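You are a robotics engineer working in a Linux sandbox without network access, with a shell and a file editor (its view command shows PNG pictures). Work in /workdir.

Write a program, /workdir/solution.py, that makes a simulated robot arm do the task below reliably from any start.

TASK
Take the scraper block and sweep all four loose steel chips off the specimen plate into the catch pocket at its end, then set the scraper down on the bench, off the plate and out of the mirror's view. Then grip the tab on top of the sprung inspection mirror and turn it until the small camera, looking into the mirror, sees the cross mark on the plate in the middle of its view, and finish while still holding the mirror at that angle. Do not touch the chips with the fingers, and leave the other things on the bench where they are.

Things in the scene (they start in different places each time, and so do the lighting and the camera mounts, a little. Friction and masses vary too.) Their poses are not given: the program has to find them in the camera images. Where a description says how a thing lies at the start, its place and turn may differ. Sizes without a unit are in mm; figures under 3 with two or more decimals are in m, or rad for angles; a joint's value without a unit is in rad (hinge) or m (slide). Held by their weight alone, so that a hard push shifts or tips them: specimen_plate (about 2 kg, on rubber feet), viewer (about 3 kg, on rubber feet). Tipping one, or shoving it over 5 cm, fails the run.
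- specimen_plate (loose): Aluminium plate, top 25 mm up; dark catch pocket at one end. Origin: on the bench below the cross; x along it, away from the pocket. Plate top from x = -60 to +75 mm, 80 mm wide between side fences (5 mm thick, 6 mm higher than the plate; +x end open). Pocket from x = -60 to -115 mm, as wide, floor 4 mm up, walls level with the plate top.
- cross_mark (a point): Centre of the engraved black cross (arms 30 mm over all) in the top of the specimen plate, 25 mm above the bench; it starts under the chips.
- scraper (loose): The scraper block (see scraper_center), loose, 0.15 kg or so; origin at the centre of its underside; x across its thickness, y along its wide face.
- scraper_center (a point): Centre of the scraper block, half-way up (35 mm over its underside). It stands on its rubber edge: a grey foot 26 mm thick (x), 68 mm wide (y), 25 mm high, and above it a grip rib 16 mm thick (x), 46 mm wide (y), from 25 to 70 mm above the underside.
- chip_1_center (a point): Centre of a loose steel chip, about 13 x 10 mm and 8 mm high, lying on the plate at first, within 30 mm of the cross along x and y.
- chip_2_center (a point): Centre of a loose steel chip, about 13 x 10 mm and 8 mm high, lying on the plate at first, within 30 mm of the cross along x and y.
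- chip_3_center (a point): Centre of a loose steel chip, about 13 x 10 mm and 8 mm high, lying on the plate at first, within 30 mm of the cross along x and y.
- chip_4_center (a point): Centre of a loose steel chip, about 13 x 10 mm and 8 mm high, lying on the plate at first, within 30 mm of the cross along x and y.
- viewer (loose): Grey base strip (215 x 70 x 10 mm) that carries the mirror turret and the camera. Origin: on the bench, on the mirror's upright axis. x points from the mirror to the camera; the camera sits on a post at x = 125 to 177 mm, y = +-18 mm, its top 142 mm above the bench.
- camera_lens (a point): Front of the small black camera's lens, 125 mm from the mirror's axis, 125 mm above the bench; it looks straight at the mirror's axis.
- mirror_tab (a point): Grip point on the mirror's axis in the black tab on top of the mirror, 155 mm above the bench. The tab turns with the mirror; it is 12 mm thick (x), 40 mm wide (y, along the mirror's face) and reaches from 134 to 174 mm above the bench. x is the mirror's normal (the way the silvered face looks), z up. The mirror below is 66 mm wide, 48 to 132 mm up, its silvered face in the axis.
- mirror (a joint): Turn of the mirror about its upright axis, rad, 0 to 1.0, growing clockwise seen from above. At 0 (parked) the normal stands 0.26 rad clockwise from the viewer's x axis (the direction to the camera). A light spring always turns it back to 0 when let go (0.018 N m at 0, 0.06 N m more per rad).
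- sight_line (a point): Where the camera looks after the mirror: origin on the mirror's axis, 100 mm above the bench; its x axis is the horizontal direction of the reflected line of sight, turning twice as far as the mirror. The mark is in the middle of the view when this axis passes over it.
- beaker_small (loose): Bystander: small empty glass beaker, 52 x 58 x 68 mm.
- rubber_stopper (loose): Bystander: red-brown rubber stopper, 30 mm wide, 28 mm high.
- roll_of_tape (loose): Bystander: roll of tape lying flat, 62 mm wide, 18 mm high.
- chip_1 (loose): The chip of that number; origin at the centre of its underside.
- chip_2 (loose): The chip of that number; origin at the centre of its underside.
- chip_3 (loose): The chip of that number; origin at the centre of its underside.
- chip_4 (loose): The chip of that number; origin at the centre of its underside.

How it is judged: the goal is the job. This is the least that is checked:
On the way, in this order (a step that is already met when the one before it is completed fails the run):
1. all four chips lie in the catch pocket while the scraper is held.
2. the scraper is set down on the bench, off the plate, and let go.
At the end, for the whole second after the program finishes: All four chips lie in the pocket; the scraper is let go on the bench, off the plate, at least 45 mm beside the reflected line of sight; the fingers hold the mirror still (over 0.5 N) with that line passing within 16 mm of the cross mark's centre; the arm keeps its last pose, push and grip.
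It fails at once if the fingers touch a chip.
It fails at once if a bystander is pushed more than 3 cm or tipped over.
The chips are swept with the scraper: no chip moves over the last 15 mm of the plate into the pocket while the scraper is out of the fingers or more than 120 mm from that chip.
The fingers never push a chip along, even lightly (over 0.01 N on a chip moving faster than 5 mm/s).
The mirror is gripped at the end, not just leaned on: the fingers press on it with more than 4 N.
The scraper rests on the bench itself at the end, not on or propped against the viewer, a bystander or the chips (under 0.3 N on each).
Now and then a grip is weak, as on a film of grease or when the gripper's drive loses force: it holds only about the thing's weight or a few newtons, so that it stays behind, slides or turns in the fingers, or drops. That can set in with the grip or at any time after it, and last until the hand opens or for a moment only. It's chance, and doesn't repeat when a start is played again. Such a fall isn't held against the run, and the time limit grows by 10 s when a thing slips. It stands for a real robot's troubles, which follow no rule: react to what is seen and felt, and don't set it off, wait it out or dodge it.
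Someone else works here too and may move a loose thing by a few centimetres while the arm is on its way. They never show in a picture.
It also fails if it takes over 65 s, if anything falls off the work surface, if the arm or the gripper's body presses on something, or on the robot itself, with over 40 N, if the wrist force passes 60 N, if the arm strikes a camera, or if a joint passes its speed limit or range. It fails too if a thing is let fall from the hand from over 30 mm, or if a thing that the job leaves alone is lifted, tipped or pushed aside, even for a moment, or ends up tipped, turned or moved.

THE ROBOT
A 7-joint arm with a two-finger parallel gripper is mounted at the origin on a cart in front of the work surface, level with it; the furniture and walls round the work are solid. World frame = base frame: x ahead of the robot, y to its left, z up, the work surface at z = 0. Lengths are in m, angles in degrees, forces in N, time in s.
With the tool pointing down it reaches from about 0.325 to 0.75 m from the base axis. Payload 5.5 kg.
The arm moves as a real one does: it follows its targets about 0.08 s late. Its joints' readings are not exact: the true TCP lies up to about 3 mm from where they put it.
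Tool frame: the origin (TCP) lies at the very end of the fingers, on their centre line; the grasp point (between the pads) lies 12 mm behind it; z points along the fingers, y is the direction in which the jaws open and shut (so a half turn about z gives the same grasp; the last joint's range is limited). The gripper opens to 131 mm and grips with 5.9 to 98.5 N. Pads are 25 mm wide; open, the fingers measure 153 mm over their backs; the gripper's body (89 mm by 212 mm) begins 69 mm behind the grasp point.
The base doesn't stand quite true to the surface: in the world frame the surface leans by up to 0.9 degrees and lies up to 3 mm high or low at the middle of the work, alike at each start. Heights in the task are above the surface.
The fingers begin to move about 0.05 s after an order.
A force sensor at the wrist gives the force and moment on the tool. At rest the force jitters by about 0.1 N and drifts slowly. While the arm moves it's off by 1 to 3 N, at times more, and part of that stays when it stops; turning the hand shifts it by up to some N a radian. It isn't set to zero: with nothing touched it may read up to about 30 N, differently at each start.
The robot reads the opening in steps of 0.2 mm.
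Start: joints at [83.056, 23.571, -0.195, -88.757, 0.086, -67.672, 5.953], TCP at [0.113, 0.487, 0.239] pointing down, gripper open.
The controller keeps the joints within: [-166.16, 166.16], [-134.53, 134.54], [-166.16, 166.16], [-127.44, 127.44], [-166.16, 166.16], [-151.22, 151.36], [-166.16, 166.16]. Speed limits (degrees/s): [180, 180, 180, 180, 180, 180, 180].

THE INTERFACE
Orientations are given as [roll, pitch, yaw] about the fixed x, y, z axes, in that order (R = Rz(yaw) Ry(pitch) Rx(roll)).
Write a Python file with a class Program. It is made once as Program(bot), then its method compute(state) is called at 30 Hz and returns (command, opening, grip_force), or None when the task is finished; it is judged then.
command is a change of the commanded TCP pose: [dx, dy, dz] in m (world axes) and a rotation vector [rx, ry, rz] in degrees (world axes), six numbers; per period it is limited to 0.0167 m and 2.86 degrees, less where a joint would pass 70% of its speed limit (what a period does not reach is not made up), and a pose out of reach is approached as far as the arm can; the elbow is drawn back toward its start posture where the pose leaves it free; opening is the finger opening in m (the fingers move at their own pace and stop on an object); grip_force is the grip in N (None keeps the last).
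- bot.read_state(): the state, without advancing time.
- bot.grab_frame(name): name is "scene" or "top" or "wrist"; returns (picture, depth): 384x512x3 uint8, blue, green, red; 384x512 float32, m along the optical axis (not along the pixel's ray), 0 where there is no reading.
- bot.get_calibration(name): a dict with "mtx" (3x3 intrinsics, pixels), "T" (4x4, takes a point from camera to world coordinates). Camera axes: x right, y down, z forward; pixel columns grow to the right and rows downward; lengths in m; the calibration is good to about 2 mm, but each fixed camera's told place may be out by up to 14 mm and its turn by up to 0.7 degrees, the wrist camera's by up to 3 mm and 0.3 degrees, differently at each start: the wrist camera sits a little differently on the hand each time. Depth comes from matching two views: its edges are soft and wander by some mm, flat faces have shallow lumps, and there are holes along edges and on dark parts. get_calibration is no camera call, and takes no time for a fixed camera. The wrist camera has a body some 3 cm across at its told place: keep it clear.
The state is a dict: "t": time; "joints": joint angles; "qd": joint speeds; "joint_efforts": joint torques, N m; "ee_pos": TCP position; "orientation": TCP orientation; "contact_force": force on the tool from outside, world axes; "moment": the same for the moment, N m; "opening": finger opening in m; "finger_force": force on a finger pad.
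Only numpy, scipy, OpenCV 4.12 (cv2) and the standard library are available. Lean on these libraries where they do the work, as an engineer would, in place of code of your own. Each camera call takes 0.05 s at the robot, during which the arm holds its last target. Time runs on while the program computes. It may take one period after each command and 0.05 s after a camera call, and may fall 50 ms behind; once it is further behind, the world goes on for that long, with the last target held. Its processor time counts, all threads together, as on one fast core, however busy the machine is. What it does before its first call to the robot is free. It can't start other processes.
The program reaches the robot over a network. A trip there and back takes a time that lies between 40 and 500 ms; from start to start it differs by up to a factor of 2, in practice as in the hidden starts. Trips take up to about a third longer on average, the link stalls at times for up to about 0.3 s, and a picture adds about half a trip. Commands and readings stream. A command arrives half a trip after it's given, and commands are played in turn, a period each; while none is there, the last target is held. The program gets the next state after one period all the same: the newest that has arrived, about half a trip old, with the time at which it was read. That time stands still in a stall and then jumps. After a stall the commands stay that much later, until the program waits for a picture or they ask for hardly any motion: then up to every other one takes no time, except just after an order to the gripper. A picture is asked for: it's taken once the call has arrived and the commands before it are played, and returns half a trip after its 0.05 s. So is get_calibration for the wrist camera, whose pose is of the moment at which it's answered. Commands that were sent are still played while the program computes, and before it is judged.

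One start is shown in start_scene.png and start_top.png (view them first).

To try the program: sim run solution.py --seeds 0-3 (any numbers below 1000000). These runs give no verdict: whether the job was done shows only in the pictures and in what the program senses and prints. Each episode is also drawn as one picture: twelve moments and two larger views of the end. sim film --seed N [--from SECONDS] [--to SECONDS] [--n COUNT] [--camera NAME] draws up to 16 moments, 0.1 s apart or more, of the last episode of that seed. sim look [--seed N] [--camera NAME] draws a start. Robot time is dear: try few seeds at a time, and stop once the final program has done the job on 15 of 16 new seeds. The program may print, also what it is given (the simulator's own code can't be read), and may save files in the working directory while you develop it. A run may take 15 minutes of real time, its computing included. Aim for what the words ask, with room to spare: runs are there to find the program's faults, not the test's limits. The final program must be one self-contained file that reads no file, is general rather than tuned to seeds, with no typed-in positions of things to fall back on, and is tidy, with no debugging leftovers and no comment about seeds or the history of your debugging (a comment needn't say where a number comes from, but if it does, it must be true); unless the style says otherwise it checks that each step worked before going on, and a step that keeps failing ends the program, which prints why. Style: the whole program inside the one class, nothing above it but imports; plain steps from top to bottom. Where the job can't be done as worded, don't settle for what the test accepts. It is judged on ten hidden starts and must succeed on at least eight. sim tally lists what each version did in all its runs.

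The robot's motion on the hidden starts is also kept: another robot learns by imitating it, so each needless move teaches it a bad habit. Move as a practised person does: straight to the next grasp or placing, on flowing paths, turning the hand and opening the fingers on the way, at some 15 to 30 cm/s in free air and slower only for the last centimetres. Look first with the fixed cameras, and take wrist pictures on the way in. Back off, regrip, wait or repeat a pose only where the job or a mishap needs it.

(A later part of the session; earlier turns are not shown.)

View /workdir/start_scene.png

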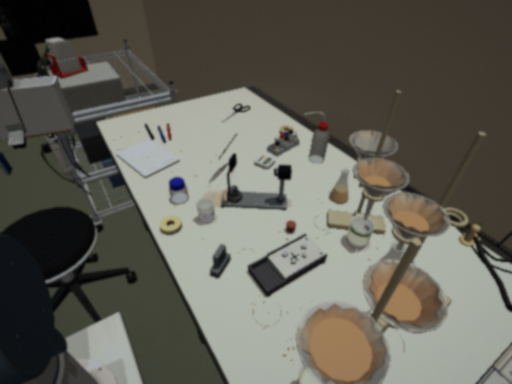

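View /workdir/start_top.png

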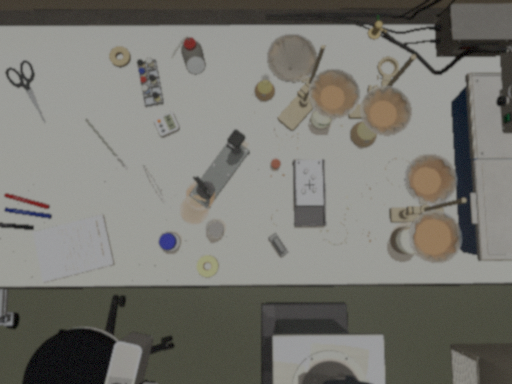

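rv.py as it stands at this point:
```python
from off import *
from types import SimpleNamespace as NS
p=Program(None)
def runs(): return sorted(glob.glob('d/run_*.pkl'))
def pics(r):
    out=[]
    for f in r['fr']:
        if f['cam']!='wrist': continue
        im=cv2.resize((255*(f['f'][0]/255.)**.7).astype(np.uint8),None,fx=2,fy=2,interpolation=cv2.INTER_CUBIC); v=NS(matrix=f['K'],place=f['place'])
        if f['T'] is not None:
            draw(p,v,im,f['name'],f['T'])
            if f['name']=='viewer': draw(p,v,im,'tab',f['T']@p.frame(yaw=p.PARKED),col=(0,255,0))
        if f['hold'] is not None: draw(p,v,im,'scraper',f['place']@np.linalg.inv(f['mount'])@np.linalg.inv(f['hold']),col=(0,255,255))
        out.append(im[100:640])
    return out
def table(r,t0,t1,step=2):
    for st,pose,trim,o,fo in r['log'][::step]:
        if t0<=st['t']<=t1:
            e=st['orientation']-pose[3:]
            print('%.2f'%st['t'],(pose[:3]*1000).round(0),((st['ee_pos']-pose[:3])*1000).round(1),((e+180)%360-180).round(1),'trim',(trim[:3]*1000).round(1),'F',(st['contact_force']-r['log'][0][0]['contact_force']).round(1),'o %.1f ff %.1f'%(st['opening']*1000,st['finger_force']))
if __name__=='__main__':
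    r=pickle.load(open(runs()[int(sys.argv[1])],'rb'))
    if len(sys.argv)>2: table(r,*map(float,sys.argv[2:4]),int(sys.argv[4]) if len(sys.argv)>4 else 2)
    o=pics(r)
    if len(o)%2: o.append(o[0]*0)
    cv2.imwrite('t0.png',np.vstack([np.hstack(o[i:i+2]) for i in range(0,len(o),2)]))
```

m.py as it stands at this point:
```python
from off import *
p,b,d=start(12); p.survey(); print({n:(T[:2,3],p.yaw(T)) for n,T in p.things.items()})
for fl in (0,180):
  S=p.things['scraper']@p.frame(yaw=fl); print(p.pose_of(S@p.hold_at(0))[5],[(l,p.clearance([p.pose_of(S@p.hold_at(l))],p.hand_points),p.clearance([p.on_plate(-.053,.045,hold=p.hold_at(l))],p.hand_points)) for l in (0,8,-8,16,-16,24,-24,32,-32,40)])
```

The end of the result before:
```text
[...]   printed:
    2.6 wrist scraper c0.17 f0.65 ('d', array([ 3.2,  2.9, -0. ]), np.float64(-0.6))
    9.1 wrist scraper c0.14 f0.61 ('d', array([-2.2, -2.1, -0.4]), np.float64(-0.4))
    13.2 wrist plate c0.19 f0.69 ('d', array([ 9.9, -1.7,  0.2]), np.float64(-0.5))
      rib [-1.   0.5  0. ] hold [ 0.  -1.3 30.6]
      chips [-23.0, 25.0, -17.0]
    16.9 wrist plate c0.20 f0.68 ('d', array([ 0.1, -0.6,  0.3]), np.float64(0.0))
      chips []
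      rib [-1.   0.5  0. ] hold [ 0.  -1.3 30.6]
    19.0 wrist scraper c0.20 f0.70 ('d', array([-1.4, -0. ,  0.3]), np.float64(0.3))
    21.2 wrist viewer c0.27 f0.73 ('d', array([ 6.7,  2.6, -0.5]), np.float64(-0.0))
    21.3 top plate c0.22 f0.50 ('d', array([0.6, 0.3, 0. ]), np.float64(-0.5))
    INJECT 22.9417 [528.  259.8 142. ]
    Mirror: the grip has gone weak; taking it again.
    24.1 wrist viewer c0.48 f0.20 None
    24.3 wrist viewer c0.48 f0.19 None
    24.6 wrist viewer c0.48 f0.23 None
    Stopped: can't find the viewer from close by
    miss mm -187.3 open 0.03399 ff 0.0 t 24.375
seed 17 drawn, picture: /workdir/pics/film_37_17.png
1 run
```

View /workdir/pics/film_36_16.png

```bash
cd /workdir; python3 rv.py -1; cat > m.py <<'E'
from rv import *
for fn in runs()[-4:]:
    r=pickle.load(open(fn,'rb')); print(fn,[(f['name'][0],f['T'][:2,3].round(3),round(p.yaw(f['T']))) for f in r['fr'][:5] if f['T'] is not None])
    print(np.array([[l[0]['t'],*l[1][:3]*1000,*l[1][4:]] for l in r['log'][::15][:26]]).round(0).astype(int).T)
E
python3 m.py
```

View /workdir/t0.png

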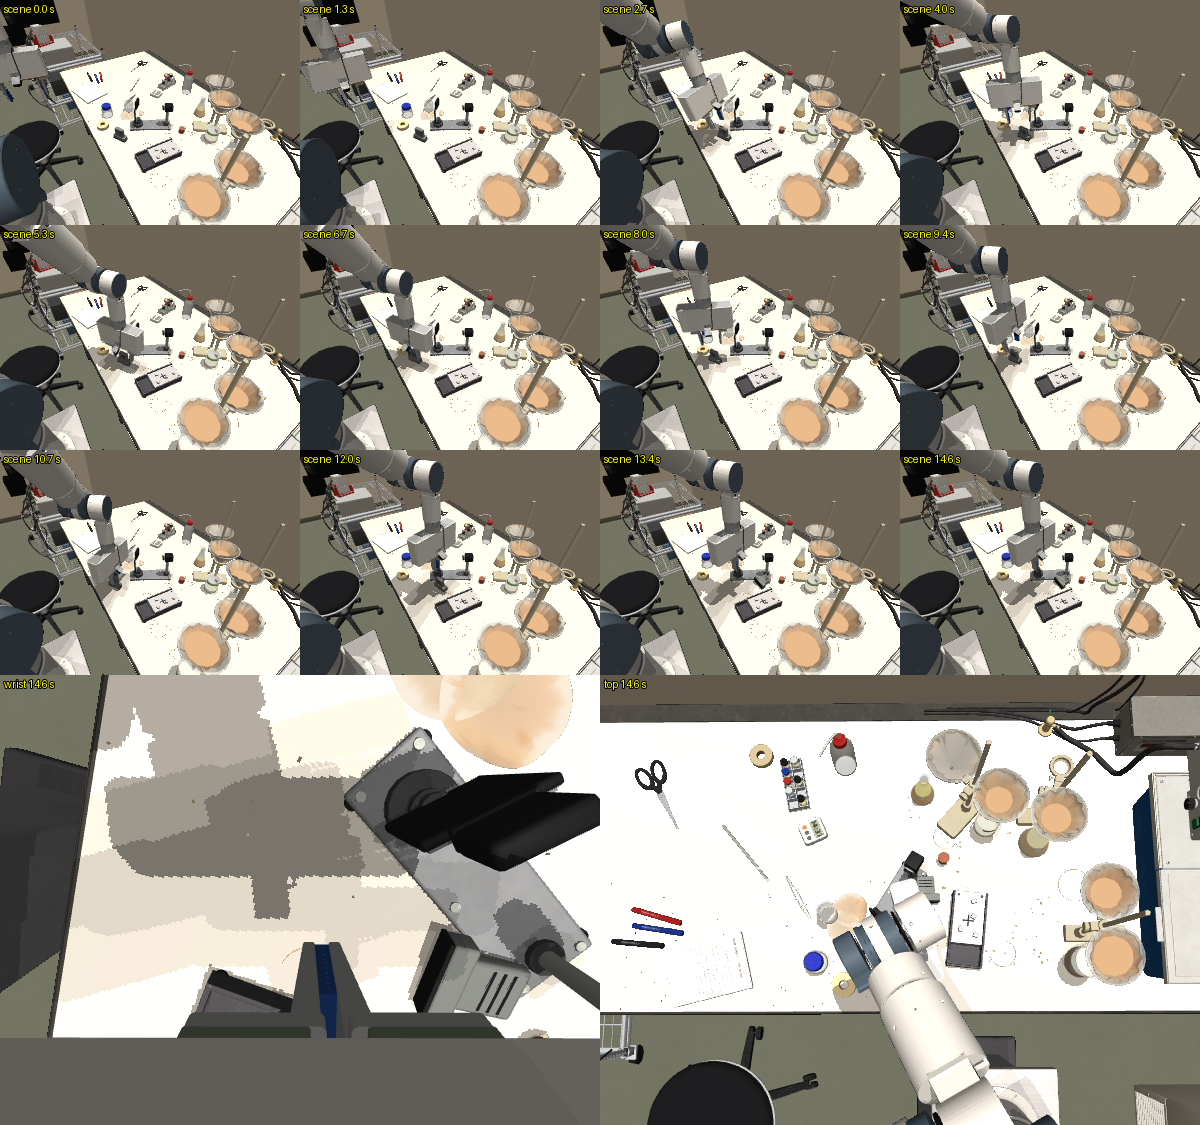

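```text
d/run_1799215912182707543.pkl [('s', array([0.347, 0.39 ]), -52), ('p', array([0.478, 0.041]), 15), ('v', array([0.511, 0.353]), -22), ('s', array([0.349, 0.381]), -53), ('p', array([0.481, 0.028]), 14)]
[[  0   1   1   2   3   3   4   4   5   5   6   7   7   8   8   9   9  10  11  11  12  13  13  14  14  15]
 [113 195 306 348 349 349 349 357 426 498 558 561 563 533 489 449 430 430 400 383 383 383 417 477 513 516]
 [487 453 407 390 381 381 381 369 259 145  51  48  48  41  30  19  14  14  75 110 110 110 169 274 337 342]
 [239 194 133 110  64  36  36  92  95  94  93  87  63  62  62  63  66  81  95  54  36  45 115 175 211 181]
 [  0   0   0   1   0   0   0   0   0   0   0   0   0   0   0   0   0   0   0   0   0   0   0   0   0   0]
 [ 77  63  45  38  37  37  37  39  62  85 104 105 104 104 104 104 104 104 104 104 104 104  91  67  53  51]]
d/run_1799215924514727742.pkl [('s', array([0.438, 0.3  ]), 165), ('p', array([0.555, 0.09 ]), -13), ('v', array([0.541, 0.27 ]), -23), ('s', array([0.436, 0.291]), 164), ('s', array([0.389, 0.291]), -16)]
[[  0   1   2   2   3   4   4   5   5   6   6   7   7   8   8   9   9  10  10  11  11  12  13  13  14  14]
 [113 194 304 413 439 436 436 436 389 388 389 389 390 391 389 389 389 389 414 510 611 627 631 612 568 527]
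 [487 440 377 314 299 291 291 291 291 291 291 291 291 291 291 291 291 290 210 115  54  56  62  66  76  86]
 [239 206 161 117 106  56  36  38  41  36  85  99 106 111  86  39  36  66  93  93  93  92  65  60  60  60]
 [  0   0   0   0   0   0   0   0   0   0   0   0   0   0   0   0   0   0   0   0   0   0   0   0   0   0]
 [ 77  99 129 158 165 164 164 164 164 164 161 128  95  74  74  74  74  74  74  76  77  77  77  77  77  77]]
d/run_1799215950845792602.pkl [('s', array([0.395, 0.242]), 28), ('p', array([0.512, 0.052]), -6), ('v', array([0.513, 0.272]), -32), ('s', array([0.423, 0.252]), 29), ('s', array([0.39 , 0.288]), 28)]
[[  0   1   2   2   3   4   4   5   5   6   6   7   7   8   8   9   9  10  10  11  11  12]
 [113 184 282 377 397 405 416 423 423 423 392 388 388 388 388 388 389 390 390 390 422 470]
 [487 426 342 260 243 246 249 252 252 252 283 287 287 288 288 288 288 288 288 288 254 203]
 [239 208 166 125 117 131 119  72  35  34  45  34  53 113 127 112 101  44  34  53 141 144]
 [  0   4  10  15  16  11   5   0   0   0   0   0   0   0   0   0   0   0   0   0   0   0]
 [ 77  87 101 115 118  90  54  29  29  29  29  29  29  50  86 115 119 118 118 118 113 106]]
d/run_1799215990302702404.pkl [('s', array([0.406, 0.292]), 179), ('p', array([ 0.436, -0.058]), -5), ('v', array([0.511, 0.268]), -36), ('s', array([0.419, 0.285]), -2), ('s', array([0.359, 0.284]), -2)]
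[[  0   1   2   2   3   3   4   4   5   5   6   6   7   7   8   8   9  10  10  11  11  12  12  13  13  14]
 [113 191 297 396 408 412 416 419 419 419 381 359 359 360 361 361 362 359 359 359 363 415 473 524 531 539]
 [487 435 365 299 291 289 286 285 285 285 285 285 285 285 285 286 286 284 284 284 275 165  43 -66 -77 -79]
 [239 207 163 122 117 107  96  67  35  34  48  34  38  92 100 106 109  62  34  34  92 116 116  98  88  62]
 [  0   6  15  23  23  15   6   0   0   0   0   0   0   0   0   0   0   0   0   0   0   0   0   0   0   0]
 [ 77  80  85  89  91 122 157 178 178 178 178 178 178 167 131 102  88  88  88  88  88  87  86  85  85  84]]
```

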